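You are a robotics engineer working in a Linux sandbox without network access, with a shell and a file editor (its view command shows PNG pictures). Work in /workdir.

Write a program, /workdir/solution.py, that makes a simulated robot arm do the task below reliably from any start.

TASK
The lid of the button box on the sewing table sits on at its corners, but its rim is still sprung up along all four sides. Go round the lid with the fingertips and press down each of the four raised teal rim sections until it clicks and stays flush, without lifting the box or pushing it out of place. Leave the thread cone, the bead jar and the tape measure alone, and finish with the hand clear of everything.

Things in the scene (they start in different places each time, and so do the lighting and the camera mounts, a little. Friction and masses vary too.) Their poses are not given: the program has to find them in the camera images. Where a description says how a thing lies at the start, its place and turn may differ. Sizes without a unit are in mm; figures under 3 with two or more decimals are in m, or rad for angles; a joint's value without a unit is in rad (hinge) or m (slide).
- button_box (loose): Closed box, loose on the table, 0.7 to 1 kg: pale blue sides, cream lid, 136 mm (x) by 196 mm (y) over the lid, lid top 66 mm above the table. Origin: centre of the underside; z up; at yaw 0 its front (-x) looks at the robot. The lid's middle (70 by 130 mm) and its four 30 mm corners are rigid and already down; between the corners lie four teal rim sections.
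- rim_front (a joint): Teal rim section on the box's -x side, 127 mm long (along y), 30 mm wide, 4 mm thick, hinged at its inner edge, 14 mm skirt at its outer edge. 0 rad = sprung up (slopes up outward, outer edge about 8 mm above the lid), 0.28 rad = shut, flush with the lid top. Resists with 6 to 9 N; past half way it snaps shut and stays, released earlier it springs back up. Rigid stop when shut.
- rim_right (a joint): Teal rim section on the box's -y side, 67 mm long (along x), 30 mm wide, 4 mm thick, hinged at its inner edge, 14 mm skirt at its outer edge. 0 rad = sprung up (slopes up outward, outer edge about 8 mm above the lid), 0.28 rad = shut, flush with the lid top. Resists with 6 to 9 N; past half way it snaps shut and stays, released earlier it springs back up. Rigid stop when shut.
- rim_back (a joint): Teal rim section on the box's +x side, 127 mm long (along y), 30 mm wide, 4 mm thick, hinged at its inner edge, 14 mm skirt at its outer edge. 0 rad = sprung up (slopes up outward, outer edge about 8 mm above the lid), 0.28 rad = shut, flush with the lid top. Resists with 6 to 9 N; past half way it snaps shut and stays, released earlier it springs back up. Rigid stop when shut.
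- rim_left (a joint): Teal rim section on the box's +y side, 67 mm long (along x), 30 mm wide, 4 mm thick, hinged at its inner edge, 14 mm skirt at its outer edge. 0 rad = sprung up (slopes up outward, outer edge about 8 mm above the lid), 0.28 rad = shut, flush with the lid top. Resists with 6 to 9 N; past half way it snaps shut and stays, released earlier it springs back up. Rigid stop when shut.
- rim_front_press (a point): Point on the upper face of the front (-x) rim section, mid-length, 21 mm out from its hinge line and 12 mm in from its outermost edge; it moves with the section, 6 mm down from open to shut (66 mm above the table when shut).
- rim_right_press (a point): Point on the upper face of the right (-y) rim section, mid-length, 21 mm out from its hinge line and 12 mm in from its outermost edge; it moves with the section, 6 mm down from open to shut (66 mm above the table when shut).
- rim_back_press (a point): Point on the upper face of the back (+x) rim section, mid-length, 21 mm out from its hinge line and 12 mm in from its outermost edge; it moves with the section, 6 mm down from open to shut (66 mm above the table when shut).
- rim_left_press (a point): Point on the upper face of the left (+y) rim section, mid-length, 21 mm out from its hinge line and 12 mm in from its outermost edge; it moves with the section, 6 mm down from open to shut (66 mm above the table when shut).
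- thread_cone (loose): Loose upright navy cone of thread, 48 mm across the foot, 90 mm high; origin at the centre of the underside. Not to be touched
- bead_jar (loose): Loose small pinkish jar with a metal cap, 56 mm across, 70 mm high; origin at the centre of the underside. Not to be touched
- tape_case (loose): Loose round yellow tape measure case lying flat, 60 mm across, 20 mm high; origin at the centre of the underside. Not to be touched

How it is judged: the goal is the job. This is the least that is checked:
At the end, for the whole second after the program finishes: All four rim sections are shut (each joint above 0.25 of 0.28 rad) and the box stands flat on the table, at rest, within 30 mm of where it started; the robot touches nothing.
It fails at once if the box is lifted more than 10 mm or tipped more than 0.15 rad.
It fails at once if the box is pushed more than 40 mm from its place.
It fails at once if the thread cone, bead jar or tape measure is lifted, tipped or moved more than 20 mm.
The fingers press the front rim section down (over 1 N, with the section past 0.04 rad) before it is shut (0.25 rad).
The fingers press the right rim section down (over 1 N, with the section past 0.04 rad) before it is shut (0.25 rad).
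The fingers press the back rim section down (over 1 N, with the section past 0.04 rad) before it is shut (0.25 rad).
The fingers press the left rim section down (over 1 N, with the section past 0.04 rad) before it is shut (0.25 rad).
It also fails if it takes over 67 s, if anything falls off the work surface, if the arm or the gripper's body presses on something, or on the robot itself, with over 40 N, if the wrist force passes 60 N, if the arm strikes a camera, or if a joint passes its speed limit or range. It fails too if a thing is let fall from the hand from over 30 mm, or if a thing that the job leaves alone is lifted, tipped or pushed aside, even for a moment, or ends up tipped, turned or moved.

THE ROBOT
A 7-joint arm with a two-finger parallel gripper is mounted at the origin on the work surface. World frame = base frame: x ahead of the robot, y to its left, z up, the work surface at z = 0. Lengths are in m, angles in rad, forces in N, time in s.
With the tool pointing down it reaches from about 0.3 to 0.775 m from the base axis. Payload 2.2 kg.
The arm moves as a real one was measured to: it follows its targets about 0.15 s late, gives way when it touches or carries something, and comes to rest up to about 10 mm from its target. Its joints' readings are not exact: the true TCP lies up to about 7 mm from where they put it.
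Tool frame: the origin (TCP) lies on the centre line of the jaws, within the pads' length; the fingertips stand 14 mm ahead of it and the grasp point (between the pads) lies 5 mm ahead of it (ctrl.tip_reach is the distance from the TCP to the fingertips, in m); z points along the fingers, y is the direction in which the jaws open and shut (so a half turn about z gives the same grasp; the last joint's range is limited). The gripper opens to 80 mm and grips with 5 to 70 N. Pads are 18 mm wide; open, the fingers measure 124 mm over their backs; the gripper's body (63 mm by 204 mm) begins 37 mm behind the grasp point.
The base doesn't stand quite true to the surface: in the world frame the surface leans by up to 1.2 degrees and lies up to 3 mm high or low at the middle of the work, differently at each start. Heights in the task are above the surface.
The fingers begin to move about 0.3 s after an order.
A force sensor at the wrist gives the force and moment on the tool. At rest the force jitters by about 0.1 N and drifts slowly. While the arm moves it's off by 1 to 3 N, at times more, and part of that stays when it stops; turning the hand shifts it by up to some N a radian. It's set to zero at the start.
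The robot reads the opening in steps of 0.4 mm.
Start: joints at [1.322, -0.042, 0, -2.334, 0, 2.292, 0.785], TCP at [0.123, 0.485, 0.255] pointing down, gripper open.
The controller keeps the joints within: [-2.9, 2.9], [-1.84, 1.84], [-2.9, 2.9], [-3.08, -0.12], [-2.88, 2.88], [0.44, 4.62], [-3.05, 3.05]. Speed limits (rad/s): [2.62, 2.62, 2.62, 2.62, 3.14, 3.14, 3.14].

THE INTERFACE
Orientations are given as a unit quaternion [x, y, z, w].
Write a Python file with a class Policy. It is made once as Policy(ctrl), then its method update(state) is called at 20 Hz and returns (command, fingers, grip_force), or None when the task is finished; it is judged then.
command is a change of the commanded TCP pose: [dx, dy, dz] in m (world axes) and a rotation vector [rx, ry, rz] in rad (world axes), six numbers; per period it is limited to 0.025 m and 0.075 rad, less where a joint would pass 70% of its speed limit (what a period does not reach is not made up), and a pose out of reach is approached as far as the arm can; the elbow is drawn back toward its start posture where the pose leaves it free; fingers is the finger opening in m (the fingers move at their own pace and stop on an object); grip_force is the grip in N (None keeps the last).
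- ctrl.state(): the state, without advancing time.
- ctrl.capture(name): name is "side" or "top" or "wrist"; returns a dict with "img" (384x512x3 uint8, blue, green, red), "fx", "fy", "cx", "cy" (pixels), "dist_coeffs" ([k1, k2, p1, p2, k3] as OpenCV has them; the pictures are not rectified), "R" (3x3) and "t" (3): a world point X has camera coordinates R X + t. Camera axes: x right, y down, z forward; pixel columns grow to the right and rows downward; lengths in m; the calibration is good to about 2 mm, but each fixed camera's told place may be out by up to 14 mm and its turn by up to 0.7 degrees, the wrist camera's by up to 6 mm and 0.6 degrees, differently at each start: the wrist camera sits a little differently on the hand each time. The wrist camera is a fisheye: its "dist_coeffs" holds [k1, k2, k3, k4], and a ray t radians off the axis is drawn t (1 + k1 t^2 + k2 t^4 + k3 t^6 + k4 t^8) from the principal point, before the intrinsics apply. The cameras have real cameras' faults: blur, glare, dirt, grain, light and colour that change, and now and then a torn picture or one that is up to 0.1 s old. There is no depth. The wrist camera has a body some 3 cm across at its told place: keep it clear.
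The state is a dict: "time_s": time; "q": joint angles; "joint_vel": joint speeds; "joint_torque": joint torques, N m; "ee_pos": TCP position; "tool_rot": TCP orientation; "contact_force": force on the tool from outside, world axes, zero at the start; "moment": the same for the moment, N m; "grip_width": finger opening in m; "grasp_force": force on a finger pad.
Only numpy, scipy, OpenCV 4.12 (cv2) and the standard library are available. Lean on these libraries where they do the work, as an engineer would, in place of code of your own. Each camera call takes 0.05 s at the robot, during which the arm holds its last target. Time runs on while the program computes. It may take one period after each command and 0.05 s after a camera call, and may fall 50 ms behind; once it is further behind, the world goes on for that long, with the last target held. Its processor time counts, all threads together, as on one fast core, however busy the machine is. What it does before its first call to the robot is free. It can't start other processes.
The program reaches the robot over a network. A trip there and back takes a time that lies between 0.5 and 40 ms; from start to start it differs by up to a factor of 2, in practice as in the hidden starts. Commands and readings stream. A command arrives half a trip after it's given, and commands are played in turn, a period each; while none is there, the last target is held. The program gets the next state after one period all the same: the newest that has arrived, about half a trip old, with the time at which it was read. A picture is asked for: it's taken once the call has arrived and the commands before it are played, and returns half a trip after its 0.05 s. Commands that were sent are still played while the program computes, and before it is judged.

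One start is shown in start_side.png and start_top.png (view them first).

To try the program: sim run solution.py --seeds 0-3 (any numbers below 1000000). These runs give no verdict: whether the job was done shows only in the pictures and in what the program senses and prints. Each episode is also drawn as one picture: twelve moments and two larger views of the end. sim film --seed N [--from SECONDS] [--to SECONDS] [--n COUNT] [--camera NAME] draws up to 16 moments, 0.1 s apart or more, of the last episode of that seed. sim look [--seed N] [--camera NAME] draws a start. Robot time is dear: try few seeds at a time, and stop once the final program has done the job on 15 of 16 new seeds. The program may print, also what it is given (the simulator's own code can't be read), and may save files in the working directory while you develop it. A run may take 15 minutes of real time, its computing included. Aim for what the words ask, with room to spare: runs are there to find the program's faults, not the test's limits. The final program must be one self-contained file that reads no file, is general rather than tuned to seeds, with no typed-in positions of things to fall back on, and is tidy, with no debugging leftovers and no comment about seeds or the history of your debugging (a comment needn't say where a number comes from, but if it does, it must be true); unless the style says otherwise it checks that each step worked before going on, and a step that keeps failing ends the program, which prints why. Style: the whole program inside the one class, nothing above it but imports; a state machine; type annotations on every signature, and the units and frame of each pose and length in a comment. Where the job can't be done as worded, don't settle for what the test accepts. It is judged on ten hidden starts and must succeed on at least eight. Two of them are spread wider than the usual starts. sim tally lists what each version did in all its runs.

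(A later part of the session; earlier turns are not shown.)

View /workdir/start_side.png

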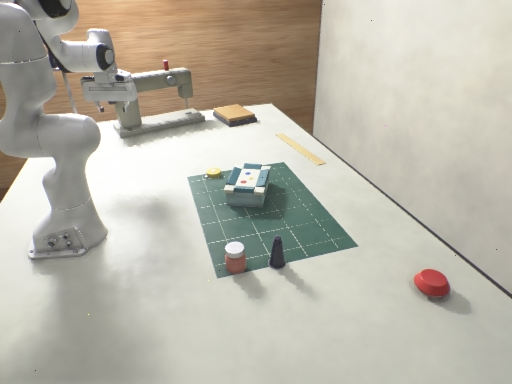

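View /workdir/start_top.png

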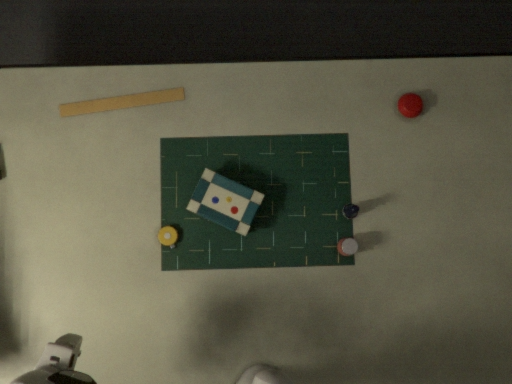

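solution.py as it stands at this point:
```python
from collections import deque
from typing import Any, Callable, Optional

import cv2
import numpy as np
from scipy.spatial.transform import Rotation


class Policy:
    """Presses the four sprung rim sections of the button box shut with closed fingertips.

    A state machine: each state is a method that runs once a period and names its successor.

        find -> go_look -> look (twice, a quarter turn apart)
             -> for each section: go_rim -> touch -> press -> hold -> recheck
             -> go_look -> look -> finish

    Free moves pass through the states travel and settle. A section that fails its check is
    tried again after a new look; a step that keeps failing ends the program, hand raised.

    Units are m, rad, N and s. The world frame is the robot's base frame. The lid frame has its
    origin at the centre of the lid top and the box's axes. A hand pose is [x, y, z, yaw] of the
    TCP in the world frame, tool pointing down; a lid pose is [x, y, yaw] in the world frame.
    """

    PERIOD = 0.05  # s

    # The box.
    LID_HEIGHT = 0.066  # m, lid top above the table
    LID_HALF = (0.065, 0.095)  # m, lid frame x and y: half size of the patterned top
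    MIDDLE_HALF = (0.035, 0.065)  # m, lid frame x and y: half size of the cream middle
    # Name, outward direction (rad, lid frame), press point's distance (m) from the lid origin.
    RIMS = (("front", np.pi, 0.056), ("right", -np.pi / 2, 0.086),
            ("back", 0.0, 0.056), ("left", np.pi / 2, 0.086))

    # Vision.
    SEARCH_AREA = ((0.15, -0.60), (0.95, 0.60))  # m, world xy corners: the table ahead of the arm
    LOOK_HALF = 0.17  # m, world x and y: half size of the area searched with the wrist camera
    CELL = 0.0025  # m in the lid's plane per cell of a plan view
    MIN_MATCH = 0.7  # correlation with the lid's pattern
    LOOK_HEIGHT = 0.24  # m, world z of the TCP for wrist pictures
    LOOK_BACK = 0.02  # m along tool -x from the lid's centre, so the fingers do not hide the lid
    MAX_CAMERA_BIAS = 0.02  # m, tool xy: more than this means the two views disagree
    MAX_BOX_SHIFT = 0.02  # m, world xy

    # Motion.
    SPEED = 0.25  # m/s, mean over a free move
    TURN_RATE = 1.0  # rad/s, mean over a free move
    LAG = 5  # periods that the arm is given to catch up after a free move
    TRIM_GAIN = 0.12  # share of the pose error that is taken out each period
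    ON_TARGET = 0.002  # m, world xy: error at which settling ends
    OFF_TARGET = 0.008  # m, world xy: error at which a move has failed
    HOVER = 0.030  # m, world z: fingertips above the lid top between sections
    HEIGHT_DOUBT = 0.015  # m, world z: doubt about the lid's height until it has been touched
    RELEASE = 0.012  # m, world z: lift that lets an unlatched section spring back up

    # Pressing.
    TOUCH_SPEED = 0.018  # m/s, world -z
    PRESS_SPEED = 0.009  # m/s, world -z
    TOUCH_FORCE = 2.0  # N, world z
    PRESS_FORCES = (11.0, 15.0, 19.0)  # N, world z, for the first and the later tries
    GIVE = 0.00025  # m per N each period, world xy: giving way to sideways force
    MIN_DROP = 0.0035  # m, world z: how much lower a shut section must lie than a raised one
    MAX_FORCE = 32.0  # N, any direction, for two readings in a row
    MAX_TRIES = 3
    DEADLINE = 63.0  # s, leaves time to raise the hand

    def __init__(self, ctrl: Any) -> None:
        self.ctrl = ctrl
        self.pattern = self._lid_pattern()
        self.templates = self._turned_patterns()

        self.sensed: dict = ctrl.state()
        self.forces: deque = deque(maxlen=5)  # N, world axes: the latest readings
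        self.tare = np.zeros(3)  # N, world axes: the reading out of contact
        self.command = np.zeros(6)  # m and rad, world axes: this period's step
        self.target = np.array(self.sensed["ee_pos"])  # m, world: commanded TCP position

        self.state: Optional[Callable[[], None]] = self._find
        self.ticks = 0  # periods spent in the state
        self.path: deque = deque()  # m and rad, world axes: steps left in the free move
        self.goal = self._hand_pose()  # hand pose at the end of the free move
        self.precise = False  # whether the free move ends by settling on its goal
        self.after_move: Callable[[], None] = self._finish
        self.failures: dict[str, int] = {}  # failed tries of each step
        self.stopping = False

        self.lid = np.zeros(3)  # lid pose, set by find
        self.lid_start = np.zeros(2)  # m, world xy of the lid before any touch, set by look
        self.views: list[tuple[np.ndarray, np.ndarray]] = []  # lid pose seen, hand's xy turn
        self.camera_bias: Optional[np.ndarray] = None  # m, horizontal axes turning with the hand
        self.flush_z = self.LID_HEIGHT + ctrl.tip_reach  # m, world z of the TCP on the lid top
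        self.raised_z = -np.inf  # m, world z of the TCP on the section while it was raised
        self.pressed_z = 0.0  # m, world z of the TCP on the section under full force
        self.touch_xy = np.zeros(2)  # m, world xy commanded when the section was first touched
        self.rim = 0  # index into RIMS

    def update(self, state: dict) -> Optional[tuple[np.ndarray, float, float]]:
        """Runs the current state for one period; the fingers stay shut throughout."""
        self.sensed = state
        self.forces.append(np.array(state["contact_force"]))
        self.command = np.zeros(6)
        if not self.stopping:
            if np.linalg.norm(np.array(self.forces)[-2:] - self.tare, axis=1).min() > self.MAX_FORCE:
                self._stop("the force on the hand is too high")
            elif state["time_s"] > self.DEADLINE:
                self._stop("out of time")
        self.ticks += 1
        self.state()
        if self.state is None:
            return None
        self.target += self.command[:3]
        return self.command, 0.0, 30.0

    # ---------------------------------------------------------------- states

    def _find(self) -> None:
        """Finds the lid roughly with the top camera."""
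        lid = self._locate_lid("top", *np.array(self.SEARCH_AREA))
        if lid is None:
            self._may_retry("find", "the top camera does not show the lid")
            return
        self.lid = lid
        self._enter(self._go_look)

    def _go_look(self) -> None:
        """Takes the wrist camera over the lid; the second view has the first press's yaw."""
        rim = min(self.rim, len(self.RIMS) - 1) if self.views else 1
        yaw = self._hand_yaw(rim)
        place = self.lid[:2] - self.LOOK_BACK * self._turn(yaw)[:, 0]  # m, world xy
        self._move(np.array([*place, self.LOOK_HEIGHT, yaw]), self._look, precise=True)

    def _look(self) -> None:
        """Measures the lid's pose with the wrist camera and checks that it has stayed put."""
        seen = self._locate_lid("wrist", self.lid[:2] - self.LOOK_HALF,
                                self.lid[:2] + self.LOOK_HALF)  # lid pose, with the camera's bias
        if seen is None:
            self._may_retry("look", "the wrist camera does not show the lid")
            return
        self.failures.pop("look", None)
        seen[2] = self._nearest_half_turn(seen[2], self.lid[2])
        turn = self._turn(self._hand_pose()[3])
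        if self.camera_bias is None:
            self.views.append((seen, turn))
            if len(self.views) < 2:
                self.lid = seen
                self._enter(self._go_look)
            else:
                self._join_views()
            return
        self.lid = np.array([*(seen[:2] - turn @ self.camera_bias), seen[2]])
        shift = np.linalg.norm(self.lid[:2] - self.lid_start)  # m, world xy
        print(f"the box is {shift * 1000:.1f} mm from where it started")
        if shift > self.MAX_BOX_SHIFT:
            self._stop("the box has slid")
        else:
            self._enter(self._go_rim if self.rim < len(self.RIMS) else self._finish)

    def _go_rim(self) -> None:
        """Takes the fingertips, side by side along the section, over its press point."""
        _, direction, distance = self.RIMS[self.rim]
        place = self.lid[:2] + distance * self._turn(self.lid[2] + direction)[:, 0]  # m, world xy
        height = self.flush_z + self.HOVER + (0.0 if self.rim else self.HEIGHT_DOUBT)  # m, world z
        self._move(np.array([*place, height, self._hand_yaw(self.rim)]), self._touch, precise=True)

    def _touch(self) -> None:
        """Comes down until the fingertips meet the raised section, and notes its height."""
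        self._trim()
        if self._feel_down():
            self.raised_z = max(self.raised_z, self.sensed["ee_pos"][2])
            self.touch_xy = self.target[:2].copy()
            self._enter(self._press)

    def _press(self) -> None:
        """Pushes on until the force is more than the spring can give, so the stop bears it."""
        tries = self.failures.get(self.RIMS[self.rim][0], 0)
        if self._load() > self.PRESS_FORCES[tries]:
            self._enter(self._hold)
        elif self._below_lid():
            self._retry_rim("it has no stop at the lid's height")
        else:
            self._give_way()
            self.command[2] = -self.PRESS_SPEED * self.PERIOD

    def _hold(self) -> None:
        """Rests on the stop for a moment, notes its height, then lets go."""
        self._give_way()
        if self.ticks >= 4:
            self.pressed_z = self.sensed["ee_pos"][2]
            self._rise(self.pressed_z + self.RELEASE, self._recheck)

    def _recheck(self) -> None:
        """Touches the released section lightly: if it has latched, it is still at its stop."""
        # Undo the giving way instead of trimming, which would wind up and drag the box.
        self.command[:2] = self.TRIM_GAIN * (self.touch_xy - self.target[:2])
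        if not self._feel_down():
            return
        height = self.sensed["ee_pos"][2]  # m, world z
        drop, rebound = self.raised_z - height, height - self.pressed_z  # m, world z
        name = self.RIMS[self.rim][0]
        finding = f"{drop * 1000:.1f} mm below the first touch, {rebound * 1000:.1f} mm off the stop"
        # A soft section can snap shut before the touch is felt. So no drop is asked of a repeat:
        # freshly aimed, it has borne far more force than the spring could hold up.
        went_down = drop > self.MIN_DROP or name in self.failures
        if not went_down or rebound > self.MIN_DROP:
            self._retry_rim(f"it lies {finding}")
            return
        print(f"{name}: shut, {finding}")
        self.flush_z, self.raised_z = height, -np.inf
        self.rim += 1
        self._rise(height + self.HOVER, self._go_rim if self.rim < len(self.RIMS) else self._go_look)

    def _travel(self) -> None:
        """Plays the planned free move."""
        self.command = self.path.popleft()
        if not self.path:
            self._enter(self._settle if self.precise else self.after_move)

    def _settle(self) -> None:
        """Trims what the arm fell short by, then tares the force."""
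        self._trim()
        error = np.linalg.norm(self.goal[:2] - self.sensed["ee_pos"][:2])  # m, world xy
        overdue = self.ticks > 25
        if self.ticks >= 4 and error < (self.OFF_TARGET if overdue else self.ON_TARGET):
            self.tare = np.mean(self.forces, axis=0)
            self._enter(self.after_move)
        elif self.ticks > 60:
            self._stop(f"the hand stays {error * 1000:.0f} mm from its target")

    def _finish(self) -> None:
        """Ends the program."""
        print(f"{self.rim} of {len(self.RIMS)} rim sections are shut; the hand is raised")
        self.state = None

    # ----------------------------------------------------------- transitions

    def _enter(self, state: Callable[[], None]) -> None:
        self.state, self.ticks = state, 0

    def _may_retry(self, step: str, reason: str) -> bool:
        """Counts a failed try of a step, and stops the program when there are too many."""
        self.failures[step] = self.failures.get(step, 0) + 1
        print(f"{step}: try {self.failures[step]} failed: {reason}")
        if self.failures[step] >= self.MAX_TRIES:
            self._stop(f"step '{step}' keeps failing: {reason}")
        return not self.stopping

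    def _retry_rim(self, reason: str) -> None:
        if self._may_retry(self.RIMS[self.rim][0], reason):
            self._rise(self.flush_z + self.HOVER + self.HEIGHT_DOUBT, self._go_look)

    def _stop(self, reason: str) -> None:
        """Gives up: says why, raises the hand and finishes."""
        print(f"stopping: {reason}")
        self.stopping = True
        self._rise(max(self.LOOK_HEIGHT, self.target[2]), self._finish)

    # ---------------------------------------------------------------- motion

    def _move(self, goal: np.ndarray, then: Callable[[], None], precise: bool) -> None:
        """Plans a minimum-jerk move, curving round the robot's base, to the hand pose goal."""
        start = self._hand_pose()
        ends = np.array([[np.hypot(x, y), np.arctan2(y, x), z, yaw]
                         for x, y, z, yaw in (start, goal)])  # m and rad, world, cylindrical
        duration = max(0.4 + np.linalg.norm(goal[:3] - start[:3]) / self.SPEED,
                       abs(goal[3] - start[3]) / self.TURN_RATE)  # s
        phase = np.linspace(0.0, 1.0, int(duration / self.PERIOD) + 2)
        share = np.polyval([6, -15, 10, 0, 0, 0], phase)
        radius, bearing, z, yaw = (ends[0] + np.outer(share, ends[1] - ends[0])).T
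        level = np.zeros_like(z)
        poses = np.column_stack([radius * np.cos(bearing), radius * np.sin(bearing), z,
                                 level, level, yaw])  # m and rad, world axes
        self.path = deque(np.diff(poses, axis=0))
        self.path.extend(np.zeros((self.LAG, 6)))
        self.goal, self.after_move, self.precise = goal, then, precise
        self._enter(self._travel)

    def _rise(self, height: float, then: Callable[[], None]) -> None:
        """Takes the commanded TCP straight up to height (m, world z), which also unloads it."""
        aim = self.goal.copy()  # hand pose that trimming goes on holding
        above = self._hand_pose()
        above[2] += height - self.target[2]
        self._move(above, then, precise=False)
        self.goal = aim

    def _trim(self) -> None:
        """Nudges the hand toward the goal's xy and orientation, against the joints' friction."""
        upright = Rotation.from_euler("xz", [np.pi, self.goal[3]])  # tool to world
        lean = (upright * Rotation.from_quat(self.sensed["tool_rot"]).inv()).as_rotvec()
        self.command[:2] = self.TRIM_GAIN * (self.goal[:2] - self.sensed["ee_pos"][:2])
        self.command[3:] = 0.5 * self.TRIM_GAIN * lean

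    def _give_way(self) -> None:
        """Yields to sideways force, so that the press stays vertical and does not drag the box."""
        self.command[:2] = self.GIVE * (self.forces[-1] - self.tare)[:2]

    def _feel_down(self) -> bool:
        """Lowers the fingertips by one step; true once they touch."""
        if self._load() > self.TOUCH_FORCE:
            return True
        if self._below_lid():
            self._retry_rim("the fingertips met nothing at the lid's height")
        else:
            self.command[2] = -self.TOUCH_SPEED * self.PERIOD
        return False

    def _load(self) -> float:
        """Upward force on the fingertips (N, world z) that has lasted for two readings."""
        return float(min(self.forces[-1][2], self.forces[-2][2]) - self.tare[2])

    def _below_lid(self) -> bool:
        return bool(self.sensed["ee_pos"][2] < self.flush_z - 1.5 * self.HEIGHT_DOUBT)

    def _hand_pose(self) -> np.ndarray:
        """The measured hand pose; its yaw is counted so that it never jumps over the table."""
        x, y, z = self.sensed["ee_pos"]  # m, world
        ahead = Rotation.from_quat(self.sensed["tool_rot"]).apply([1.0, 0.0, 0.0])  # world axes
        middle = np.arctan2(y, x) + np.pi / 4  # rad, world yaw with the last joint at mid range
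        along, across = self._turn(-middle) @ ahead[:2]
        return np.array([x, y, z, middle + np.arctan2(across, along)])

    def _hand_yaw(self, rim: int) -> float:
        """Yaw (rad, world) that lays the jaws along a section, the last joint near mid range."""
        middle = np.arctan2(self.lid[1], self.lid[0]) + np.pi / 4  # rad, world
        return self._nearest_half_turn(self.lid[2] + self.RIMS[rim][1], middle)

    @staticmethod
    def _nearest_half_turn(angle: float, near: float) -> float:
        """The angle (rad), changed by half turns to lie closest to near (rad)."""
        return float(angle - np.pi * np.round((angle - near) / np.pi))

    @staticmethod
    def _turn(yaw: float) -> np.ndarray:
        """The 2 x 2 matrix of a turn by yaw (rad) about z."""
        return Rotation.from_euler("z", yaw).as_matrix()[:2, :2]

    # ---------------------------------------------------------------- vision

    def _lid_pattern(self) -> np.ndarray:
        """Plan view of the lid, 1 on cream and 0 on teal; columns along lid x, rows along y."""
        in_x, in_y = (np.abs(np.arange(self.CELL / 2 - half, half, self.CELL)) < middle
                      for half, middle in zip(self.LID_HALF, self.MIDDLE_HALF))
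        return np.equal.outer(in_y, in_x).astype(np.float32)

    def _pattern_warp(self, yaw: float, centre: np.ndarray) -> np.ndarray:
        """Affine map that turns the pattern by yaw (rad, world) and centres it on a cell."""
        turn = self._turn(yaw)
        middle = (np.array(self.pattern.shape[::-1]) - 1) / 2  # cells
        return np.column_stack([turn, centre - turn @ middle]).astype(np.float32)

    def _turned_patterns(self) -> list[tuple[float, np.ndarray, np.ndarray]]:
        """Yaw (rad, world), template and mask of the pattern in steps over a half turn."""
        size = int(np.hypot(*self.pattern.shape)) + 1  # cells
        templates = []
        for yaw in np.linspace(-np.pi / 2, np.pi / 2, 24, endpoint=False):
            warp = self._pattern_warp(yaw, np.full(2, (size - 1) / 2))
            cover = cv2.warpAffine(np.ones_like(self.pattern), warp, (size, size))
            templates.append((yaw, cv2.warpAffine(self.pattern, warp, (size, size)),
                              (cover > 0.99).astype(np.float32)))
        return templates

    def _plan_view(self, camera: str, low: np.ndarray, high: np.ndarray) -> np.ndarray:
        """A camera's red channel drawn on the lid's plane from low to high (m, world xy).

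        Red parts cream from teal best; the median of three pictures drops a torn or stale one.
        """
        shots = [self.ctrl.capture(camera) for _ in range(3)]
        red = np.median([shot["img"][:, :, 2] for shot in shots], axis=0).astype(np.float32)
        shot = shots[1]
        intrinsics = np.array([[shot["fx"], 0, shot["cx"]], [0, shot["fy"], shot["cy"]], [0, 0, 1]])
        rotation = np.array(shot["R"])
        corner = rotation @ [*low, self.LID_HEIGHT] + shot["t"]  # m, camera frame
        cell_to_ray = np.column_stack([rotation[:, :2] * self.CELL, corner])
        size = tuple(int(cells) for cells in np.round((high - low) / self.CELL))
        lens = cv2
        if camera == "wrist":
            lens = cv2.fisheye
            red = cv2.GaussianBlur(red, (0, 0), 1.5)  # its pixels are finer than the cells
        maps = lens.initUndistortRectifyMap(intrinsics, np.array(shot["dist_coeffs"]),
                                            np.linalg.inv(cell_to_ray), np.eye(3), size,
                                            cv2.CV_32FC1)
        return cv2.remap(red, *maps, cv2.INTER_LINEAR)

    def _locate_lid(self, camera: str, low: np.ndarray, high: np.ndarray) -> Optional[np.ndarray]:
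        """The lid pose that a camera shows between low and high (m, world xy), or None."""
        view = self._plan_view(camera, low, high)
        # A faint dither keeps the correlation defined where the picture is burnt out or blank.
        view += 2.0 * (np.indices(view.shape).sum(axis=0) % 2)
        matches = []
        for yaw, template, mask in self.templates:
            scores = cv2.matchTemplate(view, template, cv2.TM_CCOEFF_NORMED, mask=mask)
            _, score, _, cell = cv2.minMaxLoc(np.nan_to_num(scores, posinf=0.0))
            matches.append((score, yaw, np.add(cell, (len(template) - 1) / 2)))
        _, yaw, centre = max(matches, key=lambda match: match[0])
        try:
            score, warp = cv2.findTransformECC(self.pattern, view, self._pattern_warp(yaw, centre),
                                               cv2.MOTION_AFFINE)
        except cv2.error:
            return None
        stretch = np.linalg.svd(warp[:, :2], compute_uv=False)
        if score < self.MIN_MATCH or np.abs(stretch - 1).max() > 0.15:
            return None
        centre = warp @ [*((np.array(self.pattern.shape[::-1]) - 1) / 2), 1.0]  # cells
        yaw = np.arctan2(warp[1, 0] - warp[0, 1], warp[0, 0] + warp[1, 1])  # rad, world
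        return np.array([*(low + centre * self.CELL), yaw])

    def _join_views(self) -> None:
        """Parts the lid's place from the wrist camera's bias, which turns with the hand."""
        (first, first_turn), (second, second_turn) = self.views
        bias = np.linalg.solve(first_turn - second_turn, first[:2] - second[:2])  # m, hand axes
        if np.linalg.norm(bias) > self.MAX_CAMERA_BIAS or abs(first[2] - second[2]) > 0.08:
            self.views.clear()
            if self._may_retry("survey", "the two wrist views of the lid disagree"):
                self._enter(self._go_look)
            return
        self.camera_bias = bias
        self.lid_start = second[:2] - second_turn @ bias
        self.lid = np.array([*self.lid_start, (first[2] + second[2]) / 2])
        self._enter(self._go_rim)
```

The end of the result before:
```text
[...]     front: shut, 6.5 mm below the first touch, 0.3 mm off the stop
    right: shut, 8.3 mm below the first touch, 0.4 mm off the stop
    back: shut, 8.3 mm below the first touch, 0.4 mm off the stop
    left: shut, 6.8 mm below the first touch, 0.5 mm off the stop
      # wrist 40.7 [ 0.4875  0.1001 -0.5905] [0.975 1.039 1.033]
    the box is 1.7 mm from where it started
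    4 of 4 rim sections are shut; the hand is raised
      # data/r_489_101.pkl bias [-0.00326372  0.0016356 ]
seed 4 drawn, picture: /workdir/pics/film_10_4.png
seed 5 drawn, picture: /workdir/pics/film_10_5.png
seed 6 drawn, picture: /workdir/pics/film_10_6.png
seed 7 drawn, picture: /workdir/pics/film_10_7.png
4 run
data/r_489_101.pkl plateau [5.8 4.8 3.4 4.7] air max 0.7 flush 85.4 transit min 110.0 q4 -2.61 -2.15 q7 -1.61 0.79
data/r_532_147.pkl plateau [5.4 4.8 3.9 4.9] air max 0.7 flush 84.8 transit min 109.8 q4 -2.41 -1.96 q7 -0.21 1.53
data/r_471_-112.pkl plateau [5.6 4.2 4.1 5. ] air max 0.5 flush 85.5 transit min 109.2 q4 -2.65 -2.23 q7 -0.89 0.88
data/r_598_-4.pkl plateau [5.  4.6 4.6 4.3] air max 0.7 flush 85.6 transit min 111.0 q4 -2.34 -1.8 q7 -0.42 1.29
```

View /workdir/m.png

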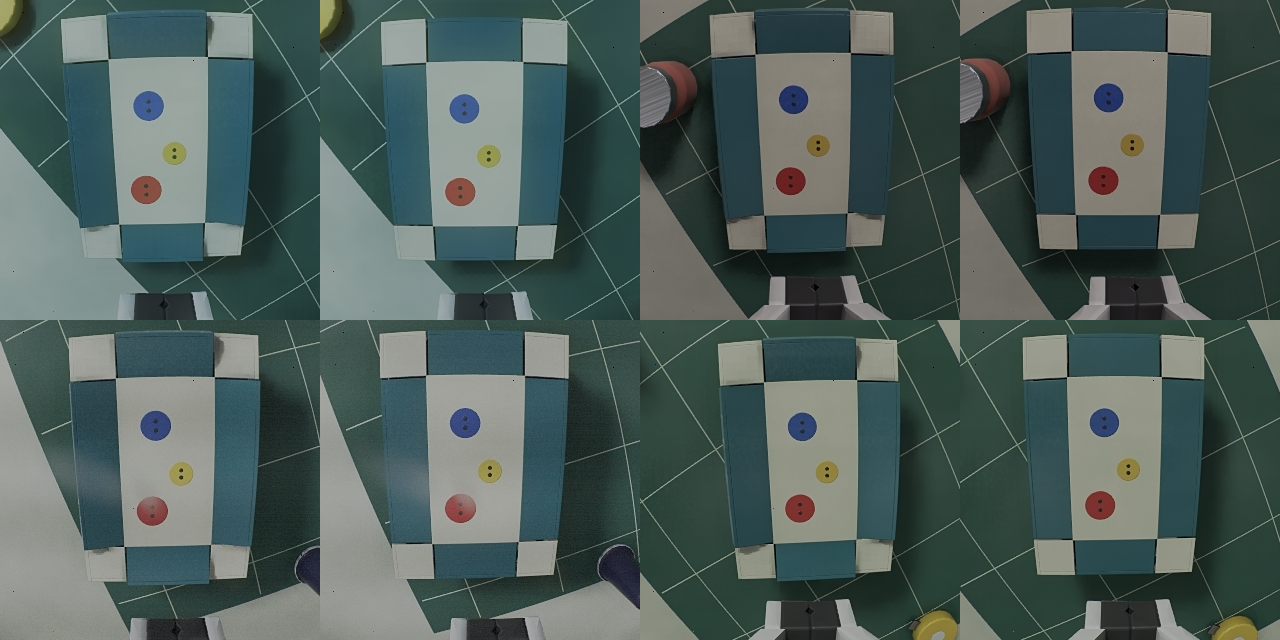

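```bash
cd /workdir; python3 - <<'E'
s=open('solution.py').read()
def r(a,b):
    global s
    assert s.count(a)==1,a
    s=s.replace(a,b)
r("LOOK_BACK = 0.02  # m along tool -x from the lid's centre, so the fingers do not hide the lid\n","LOOK_BACK = 0.012  # m along tool -x from the lid's centre, so the fingers do not hide the lid\n    OFF_CENTRE = 0.015  # m, world xy: a lid further from where it was expected may be cropped\n")
r("""            self.views.append((seen, turn))
""","""            if self.views or np.linalg.norm(seen[:2] - self.lid[:2]) < self.OFF_CENTRE:
                self.views.append((seen, turn))
""")
r('''finding = f"{drop * 1000:.1f} mm below the first touch, {rebound * 1000:.1f} mm off the stop"''','''finding = f"{drop * 1000:.1f} mm below first touch, {rebound * 1000:.1f} mm off its stop"''')
open('solution.py','w').write(s)
E
cat > crop.py <<'E'
import pickle,numpy as np,glob
exec(open('solution.py').read())
for f in glob.glob('data/r_*'):
    L,C=pickle.load(open(f,'rb'))
    class K:
        tip_reach=.0136
        def state(s): return L[0]
        def capture(s,n): return s.c
    k=K();p=Policy(k); xy=np.array([int(v) for v in f[:-4].split('_')[1:]])/1e3;o=[]
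    for n in (0,25,40,55):
        im=C[4][1]['img'].copy();im[:n]=0;k.c=dict(C[4][1],img=im)
        r=p._locate_lid('wrist',xy-.17+.03,xy+.17+.03);o.append(None if r is None else r.round(4))
    print(*o)
E
python3 crop.py
cat solution.py > fault.py; cat >> fault.py <<'E'

_B=Policy
class Policy(_B):
    def update(s,st):
        # right rim, first try: let go before the click
        if s.rim==1 and 'right' not in s.failures and s.state==s._press: s._enter(s._hold); s.ticks=4
        return super().update(st)
E
sim run fault.py --seeds 1
```

```text
[ 0.5356  0.1492 -0.4136] [ 0.5349  0.1477 -0.4159] [ 0.5347  0.1473 -0.413 ] [ 0.5347  0.1476 -0.4102]
[ 0.5982 -0.0049 -0.4782] [ 0.5979 -0.0055 -0.4825] [ 0.5968 -0.0074 -0.4814] [ 0.5971 -0.0067 -0.4786]
[ 0.4721 -0.1168 -0.2948] [ 0.4716 -0.1182 -0.2991] [ 0.4709 -0.1203 -0.2914] [ 0.4712 -0.119  -0.2922]
[ 0.4859  0.0995 -0.5907] [ 0.485   0.0983 -0.5981] [ 0.4837  0.0966 -0.5918] [ 0.4845  0.0975 -0.5875]
seed 1: ran (59.63 s, 0.29 s of it while the program computed)
  peaks (forces smoothed over 0.04 s; joint_speed as a share of its limit): {'wrist_N': 16.0, 'joint_speed': 0.57}
  printed:
    front: shut, 8.4 mm below first touch, 0.6 mm off its stop
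    right: try 1 failed: it lies -0.1 mm below first touch, 0.1 mm off its stop
    the box is 0.9 mm from where it started
    right: shut, 8.5 mm below first touch, 0.8 mm off its stop
    back: shut, 6.5 mm below first touch, 0.4 mm off its stop
    left: shut, 7.3 mm below first touch, 0.5 mm off its stop
    the box is 5.9 mm from where it started
    4 of 4 rim sections are shut; the hand is raised
seed 1 drawn, picture: /workdir/pics/film_11_1.png
1 run
```

```bash
cd /workdir; awk 'length>100' solution.py; cat > ends.py <<'E'
import cv2,glob,sys,numpy as np
I=[]
for s in range(int(sys.argv[1]),int(sys.argv[2])+1):
    a=cv2.imread(sorted(glob.glob(f'pics/film_*_{s}.png'))[-1])
    side=np.vstack([cv2.resize(x[75:188,90:240],(300,225),interpolation=cv2.INTER_CUBIC) for x in (a[:225,:300],a[450:675,900:])])
    r=np.hstack([side,a[675:1125,80:520]]);cv2.putText(r,str(s),(5,25),0,.8,(0,0,255),2);I.append(r)
cv2.imwrite('m.png',np.vstack([np.hstack(I[i:i+2]) for i in range(0,len(I),2)]))
E
sim run solution.py --seeds 100-105; python3 ends.py 100 105
```

View /workdir/m.png

```text
            if np.linalg.norm(np.array(self.forces)[-2:] - self.tare, axis=1).min() > self.MAX_FORCE:
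        self._rise(height + self.HOVER, self._go_rim if self.rim < len(self.RIMS) else self._go_look)
seed 100: ran (43.7 s, 0.28 s of it while the program computed)
  peaks (forces smoothed over 0.04 s; joint_speed as a share of its limit): {'wrist_N': 14.37, 'joint_speed': 0.5}
  printed:
    front: shut, 6.5 mm below first touch, 0.5 mm off its stop
    right: shut, 8.4 mm below first touch, 0.5 mm off its stop
    back: shut, 8.5 mm below first touch, 0.5 mm off its stop
    left: shut, 6.5 mm below first touch, 0.5 mm off its stop
    the box is 2.7 mm from where it started
    4 of 4 rim sections are shut; the hand is raised
seed 101: ran (44.08 s, 0.28 s of it while the program computed)
  peaks (forces smoothed over 0.04 s; joint_speed as a share of its limit): {'wrist_N': 13.9, 'joint_speed': 0.51}
  printed:
    front: shut, 7.4 mm below first touch, 0.5 mm off its stop
    right: shut, 8.8 mm below first touch, 0.6 mm off its stop
    back: shut, 7.6 mm below first touch, 0.6 mm off its stop
    left: shut, 6.1 mm below first touch, 0.5 mm off its stop
    the box is 2.5 mm from where it started
    4 of 4 rim sections are shut; the hand is raised
seed 102: ran (45.0 s, 0.3 s of it while the program computed)
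  peaks (forces smoothed over 0.04 s; joint_speed as a share of its limit): {'wrist_N': 14.58, 'joint_speed': 0.53}
  printed:
    front: shut, 7.0 mm below first touch, 0.4 mm off its stop
    right: shut, 8.8 mm below first touch, 0.5 mm off its stop
    back: shut, 8.4 mm below first touch, 0.4 mm off its stop
    left: shut, 6.4 mm below first touch, 0.4 mm off its stop
    the box is 2.6 mm from where it started
    4 of 4 rim sections are shut; the hand is raised
seed 103: ran (45.61 s, 0.29 s of it while the program computed)
  peaks (forces smoothed over 0.04 s; joint_speed as a share of its limit): {'wrist_N': 14.96, 'joint_speed': 0.52}
  printed:
    front: shut, 8.2 mm below first touch, 0.3 mm off its stop
    right: shut, 8.7 mm below first touch, 0.5 mm off its stop
    back: shut, 7.3 mm below first touch, 0.5 mm off its stop
    left: shut, 6.0 mm below first touch, 0.4 mm off its stop
    the box is 2.2 mm from where it started
    4 of 4 rim sections are shut; the hand is raised
seed 104: ran (43.93 s, 0.29 s of it while the program computed)
  peaks (forces smoothed over 0.04 s; joint_speed as a share of its limit): {'wrist_N': 14.77, 'joint_speed': 0.5}
  printed:
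    front: shut, 6.8 mm below first touch, 0.4 mm off its stop
    right: shut, 8.3 mm below first touch, 0.5 mm off its stop
    back: shut, 8.4 mm below first touch, 0.4 mm off its stop
    left: shut, 6.8 mm below first touch, 0.5 mm off its stop
    the box is 2.3 mm from where it started
    4 of 4 rim sections are shut; the hand is raised
seed 105: ran (44.73 s, 0.28 s of it while the program computed)
  peaks (forces smoothed over 0.04 s; joint_speed as a share of its limit): {'wrist_N': 13.5, 'joint_speed': 0.51}
  printed:
    front: shut, 7.6 mm below first touch, 0.4 mm off its stop
    right: shut, 8.8 mm below first touch, 0.6 mm off its stop
    back: shut, 7.6 mm below first touch, 0.6 mm off its stop
    left: shut, 6.2 mm below first touch, 0.5 mm off its stop
    the box is 3.6 mm from where it started
    4 of 4 rim sections are shut; the hand is raised
seed 100 drawn, picture: /workdir/pics/film_17_100.png
seed 101 drawn, picture: /workdir/pics/film_17_101.png
seed 102 drawn, picture: /workdir/pics/film_17_102.png
seed 103 drawn, picture: /workdir/pics/film_17_103.png
seed 104 drawn, picture: /workdir/pics/film_17_104.png
seed 105 drawn, picture: /workdir/pics/film_17_105.png
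6 run
```

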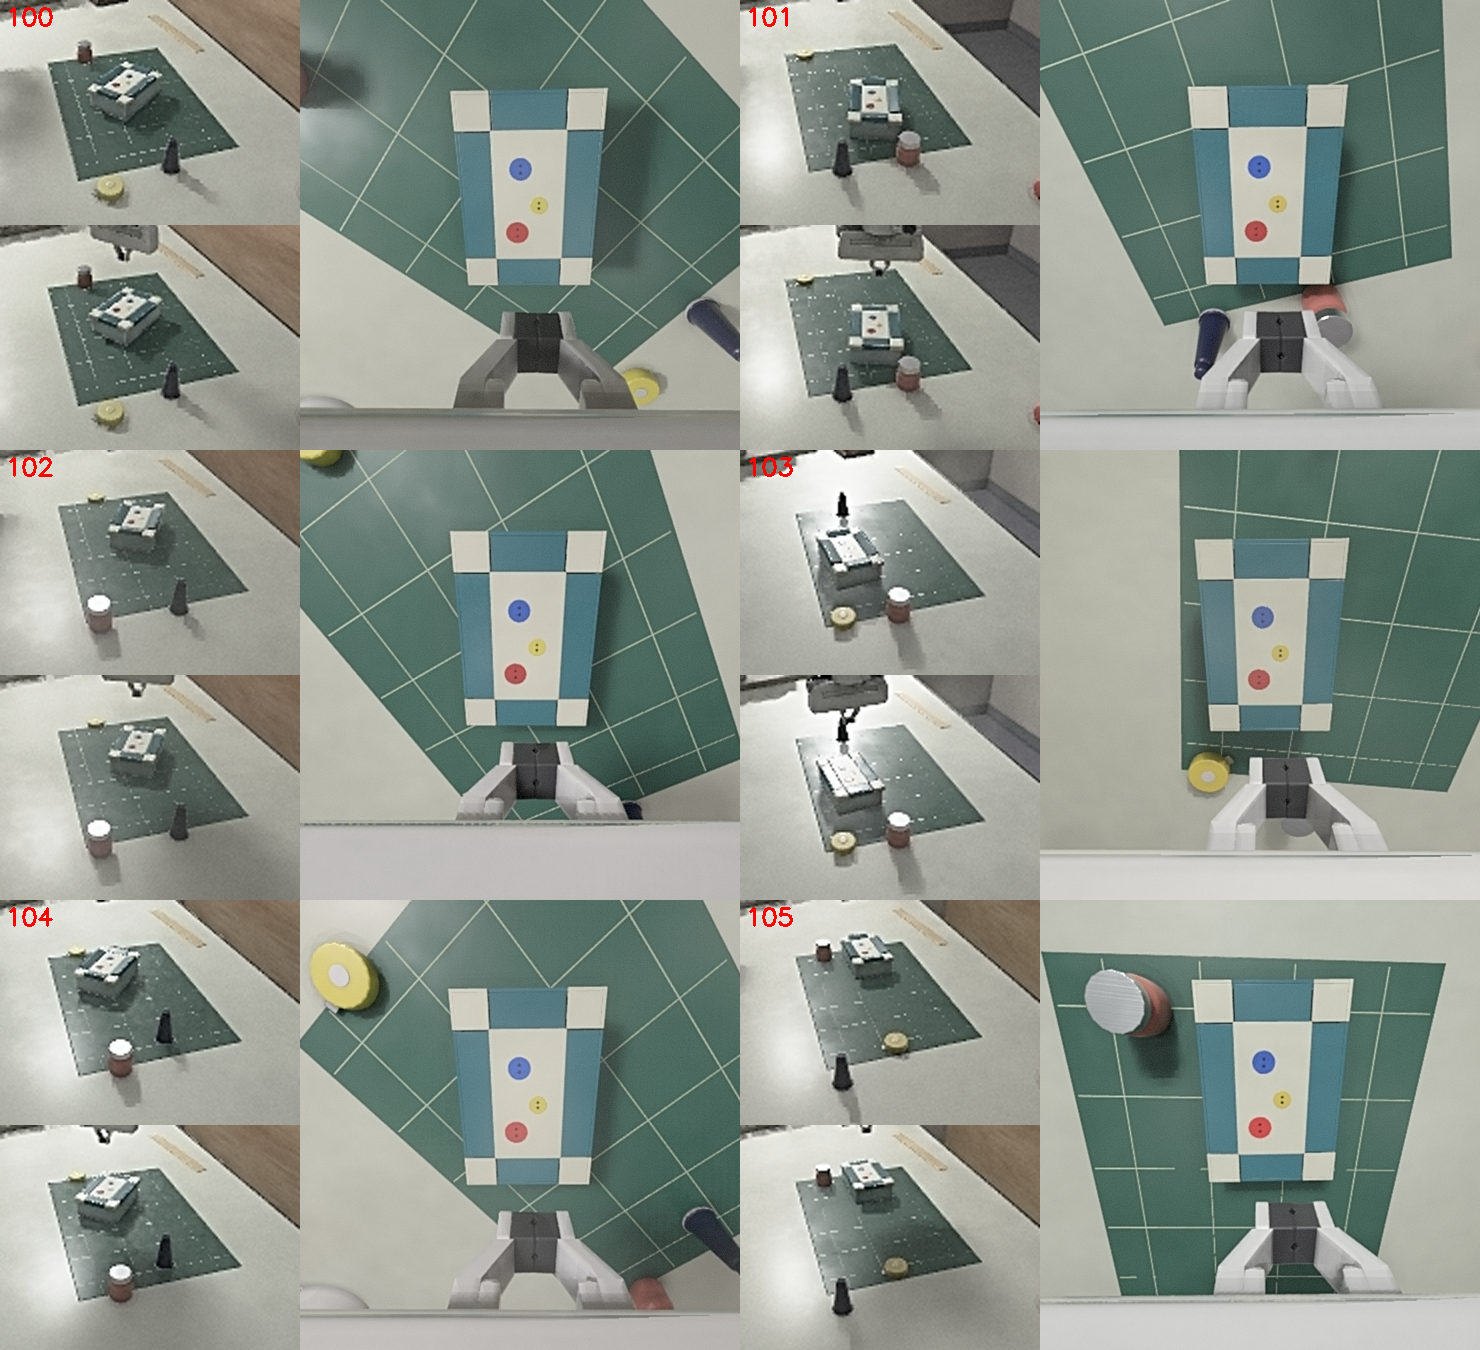

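```bash
cd /workdir; sim run solution.py --seeds 106-111 | grep -v drawn; python3 ends.py 106 111
```

View /workdir/m.png

```text
seed 106: ran (43.88 s, 0.3 s of it while the program computed)
  peaks (forces smoothed over 0.04 s; joint_speed as a share of its limit): {'wrist_N': 13.82, 'joint_speed': 0.53}
  printed:
    front: shut, 7.4 mm below first touch, 0.4 mm off its stop
    right: shut, 8.7 mm below first touch, 0.6 mm off its stop
    back: shut, 7.8 mm below first touch, 0.5 mm off its stop
    left: shut, 6.4 mm below first touch, 0.4 mm off its stop
    the box is 3.6 mm from where it started
    4 of 4 rim sections are shut; the hand is raised
seed 107: ran (44.98 s, 0.28 s of it while the program computed)
  peaks (forces smoothed over 0.04 s; joint_speed as a share of its limit): {'wrist_N': 15.54, 'joint_speed': 0.5}
  printed:
    front: shut, 8.6 mm below first touch, 0.6 mm off its stop
    right: shut, 8.8 mm below first touch, 0.7 mm off its stop
    back: shut, 6.5 mm below first touch, 0.6 mm off its stop
    left: shut, 6.8 mm below first touch, 0.6 mm off its stop
    the box is 4.6 mm from where it started
    4 of 4 rim sections are shut; the hand is raised
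seed 108: ran (44.74 s, 0.28 s of it while the program computed)
  peaks (forces smoothed over 0.04 s; joint_speed as a share of its limit): {'wrist_N': 13.62, 'joint_speed': 0.5}
  printed:
    front: shut, 8.0 mm below first touch, 0.4 mm off its stop
    right: shut, 8.9 mm below first touch, 0.6 mm off its stop
    back: shut, 7.5 mm below first touch, 0.6 mm off its stop
    left: shut, 6.5 mm below first touch, 0.4 mm off its stop
    the box is 2.5 mm from where it started
    4 of 4 rim sections are shut; the hand is raised
seed 109: ran (44.98 s, 0.28 s of it while the program computed)
  peaks (forces smoothed over 0.04 s; joint_speed as a share of its limit): {'wrist_N': 15.78, 'joint_speed': 0.54}
  printed:
    front: shut, 7.3 mm below first touch, 0.5 mm off its stop
    right: shut, 8.8 mm below first touch, 0.6 mm off its stop
    back: shut, 7.4 mm below first touch, 0.6 mm off its stop
    left: shut, 5.7 mm below first touch, 0.4 mm off its stop
    the box is 3.6 mm from where it started
    4 of 4 rim sections are shut; the hand is raised
seed 110: ran (45.68 s, 0.28 s of it while the program computed)
  peaks (forces smoothed over 0.04 s; joint_speed as a share of its limit): {'wrist_N': 14.1, 'joint_speed': 0.51}
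  printed:
    front: shut, 7.8 mm below first touch, 0.4 mm off its stop
    right: shut, 8.6 mm below first touch, 0.6 mm off its stop
    back: shut, 7.6 mm below first touch, 0.5 mm off its stop
    left: shut, 6.2 mm below first touch, 0.5 mm off its stop
    the box is 2.7 mm from where it started
    4 of 4 rim sections are shut; the hand is raised
seed 111: ran (44.02 s, 0.29 s of it while the program computed)
  peaks (forces smoothed over 0.04 s; joint_speed as a share of its limit): {'wrist_N': 14.09, 'joint_speed': 0.51}
  printed:
    front: shut, 8.3 mm below first touch, 0.4 mm off its stop
    right: shut, 8.7 mm below first touch, 0.5 mm off its stop
    back: shut, 7.0 mm below first touch, 0.5 mm off its stop
    left: shut, 6.1 mm below first touch, 0.5 mm off its stop
    the box is 2.9 mm from where it started
    4 of 4 rim sections are shut; the hand is raised
6 run
```

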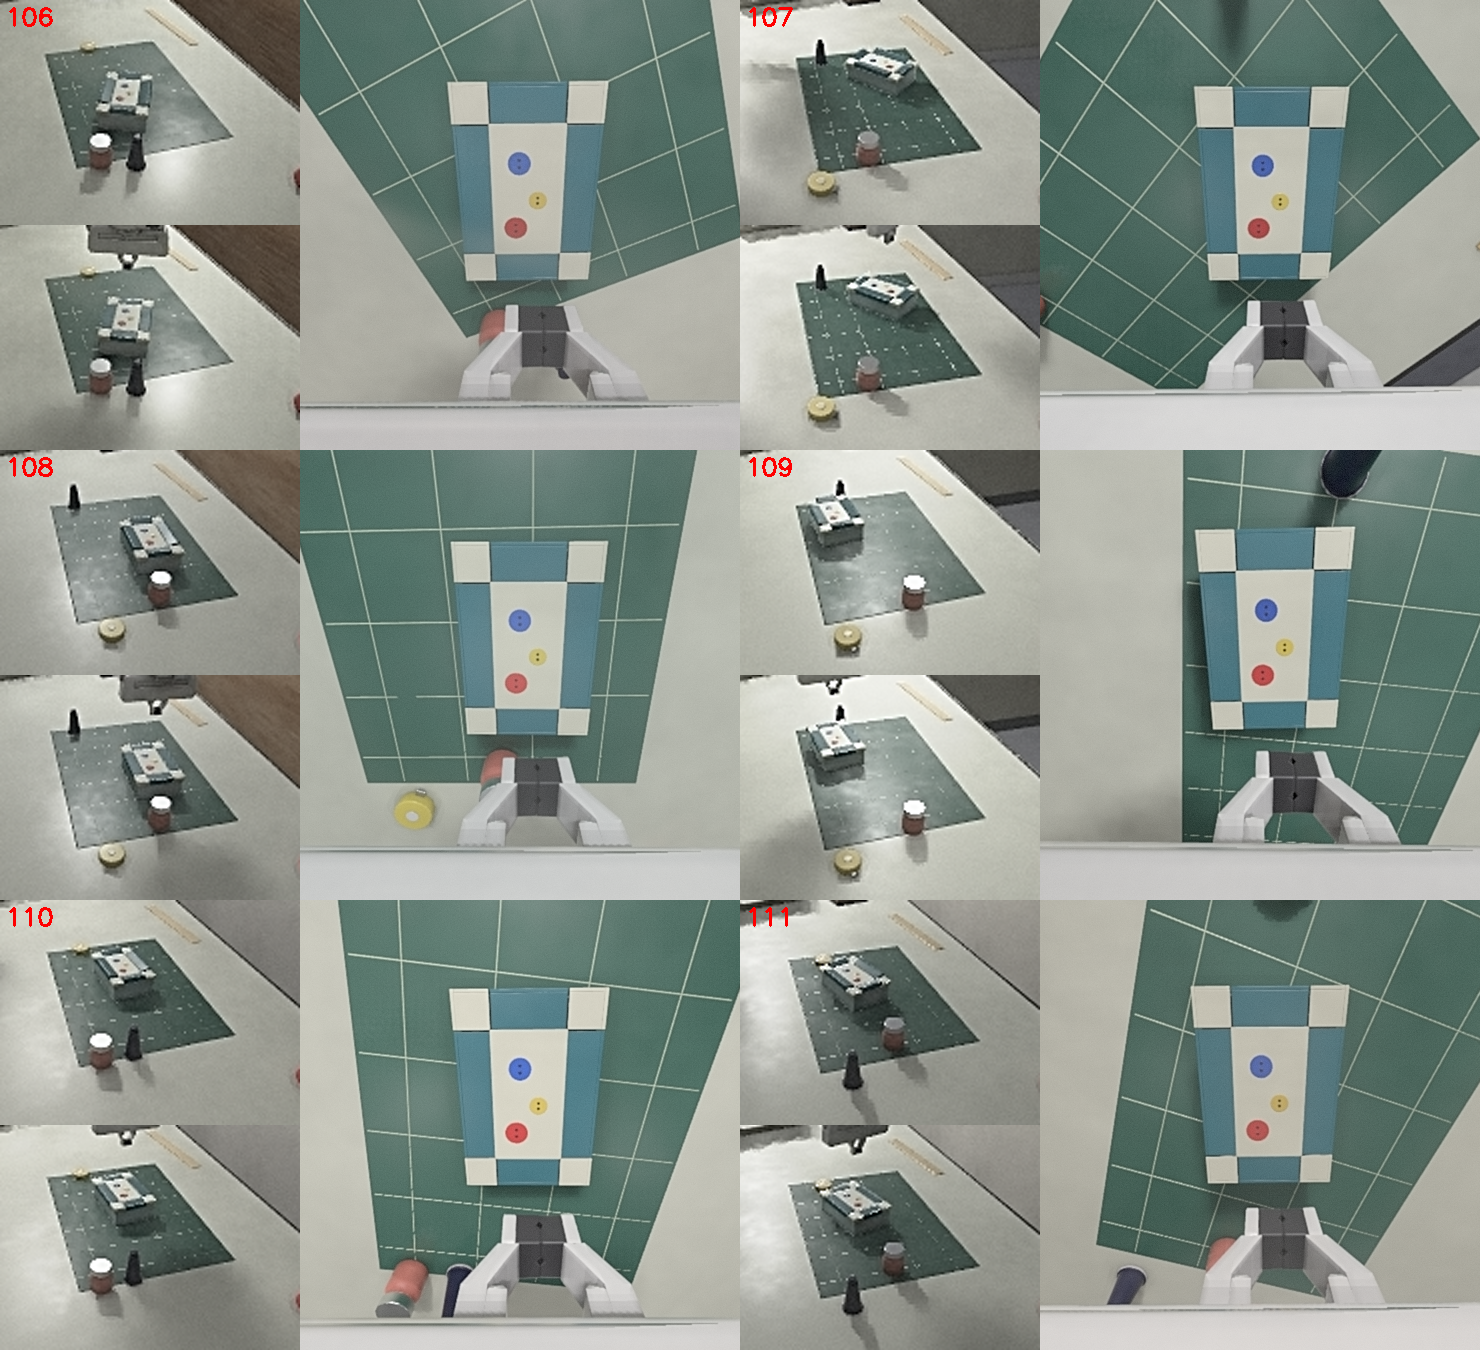

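```bash
cd /workdir; sim run solution.py --seeds 112-115 | grep -v drawn; python3 ends.py 112 115; sim tally
```

View /workdir/m.png

```text
seed 112: ran (44.73 s, 0.26 s of it while the program computed)
  peaks (forces smoothed over 0.04 s; joint_speed as a share of its limit): {'wrist_N': 15.61, 'joint_speed': 0.56}
  printed:
    front: shut, 6.7 mm below first touch, 0.3 mm off its stop
    right: shut, 8.8 mm below first touch, 0.4 mm off its stop
    back: shut, 8.5 mm below first touch, 0.5 mm off its stop
    left: shut, 6.1 mm below first touch, 0.5 mm off its stop
    the box is 2.0 mm from where it started
    4 of 4 rim sections are shut; the hand is raised
seed 113: ran (43.78 s, 0.27 s of it while the program computed)
  peaks (forces smoothed over 0.04 s; joint_speed as a share of its limit): {'wrist_N': 15.84, 'joint_speed': 0.52}
  printed:
    front: shut, 8.2 mm below first touch, 0.4 mm off its stop
    right: shut, 8.8 mm below first touch, 0.4 mm off its stop
    back: shut, 7.1 mm below first touch, 0.6 mm off its stop
    left: shut, 6.1 mm below first touch, 0.5 mm off its stop
    the box is 2.8 mm from where it started
    4 of 4 rim sections are shut; the hand is raised
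seed 114: ran (47.09 s, 0.28 s of it while the program computed)
  peaks (forces smoothed over 0.04 s; joint_speed as a share of its limit): {'wrist_N': 16.92, 'joint_speed': 0.49}
  printed:
    front: shut, 7.9 mm below first touch, 0.6 mm off its stop
    right: shut, 8.9 mm below first touch, 0.8 mm off its stop
    back: shut, 7.3 mm below first touch, 0.6 mm off its stop
    left: shut, 6.1 mm below first touch, 0.5 mm off its stop
    the box is 3.4 mm from where it started
    4 of 4 rim sections are shut; the hand is raised
seed 115: ran (44.35 s, 0.28 s of it while the program computed)
  peaks (forces smoothed over 0.04 s; joint_speed as a share of its limit): {'wrist_N': 14.13, 'joint_speed': 0.5}
  printed:
    front: shut, 8.3 mm below first touch, 0.4 mm off its stop
    right: shut, 8.8 mm below first touch, 0.5 mm off its stop
    back: shut, 7.2 mm below first touch, 0.6 mm off its stop
    left: shut, 6.3 mm below first touch, 0.5 mm off its stop
    the box is 2.1 mm from where it started
    4 of 4 rim sections are shut; the hand is raised
4 run
version 1, probe.py: 1 runs, on seeds 0; peak wrist force 1 N, highest fall 0 mm, largest shift of a thing to be left alone 0 mm
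version 2, dev.py: 2 runs, on seeds 0-1; peak wrist force 17 N, highest fall 0 mm, largest shift of a thing to be left alone 6 mm
version 3, dev.py: 2 runs, on seeds 0,3; peak wrist force 17 N, highest fall 0 mm, largest shift of a thing to be left alone 9 mm
version 4, dev.py: 1 runs, on seeds 0; peak wrist force 16 N, highest fall 0 mm, largest shift of a thing to be left alone 4 mm
version 5, dev.py: 4 runs, on seeds 4-7; peak wrist force 15 N, highest fall 0 mm, largest shift of a thing to be left alone 4 mm
version 6, fault.py: 1 runs, on seeds 1; peak wrist force 16 N, highest fall 0 mm, largest shift of a thing to be left alone 5 mm
version 7, solution.py as it stands: 16 runs, on seeds 100-115; peak wrist force 17 N, highest fall 0 mm, largest shift of a thing to be left alone 4 mm
```

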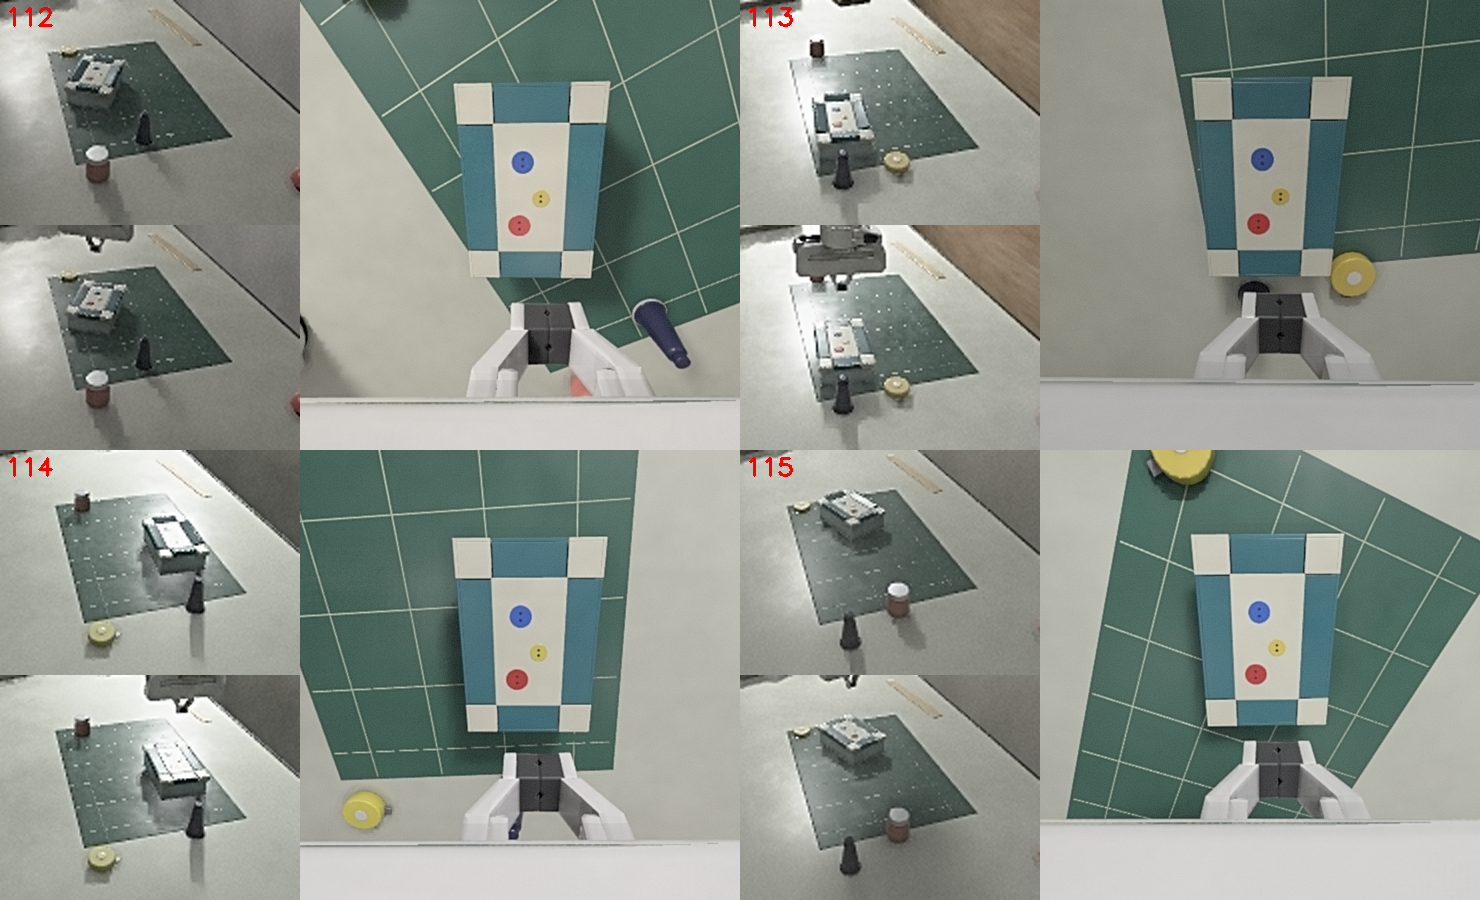

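```bash
cd /workdir; rm -rf data probe.py dev.py tail.py off.py tr.py st.py mat.py crop.py fault.py ends.py m.png; ls; grep -n -i -E "seed|pickle|open\(" solution.py; head -10 solution.py
```

```text
pics
solution.py
start_side.png
start_top.png
from collections import deque
from typing import Any, Callable, Optional

import cv2
import numpy as np
from scipy.spatial.transform import Rotation


class Policy:
    """Presses the four sprung rim sections of the button box shut with closed fingertips.
```

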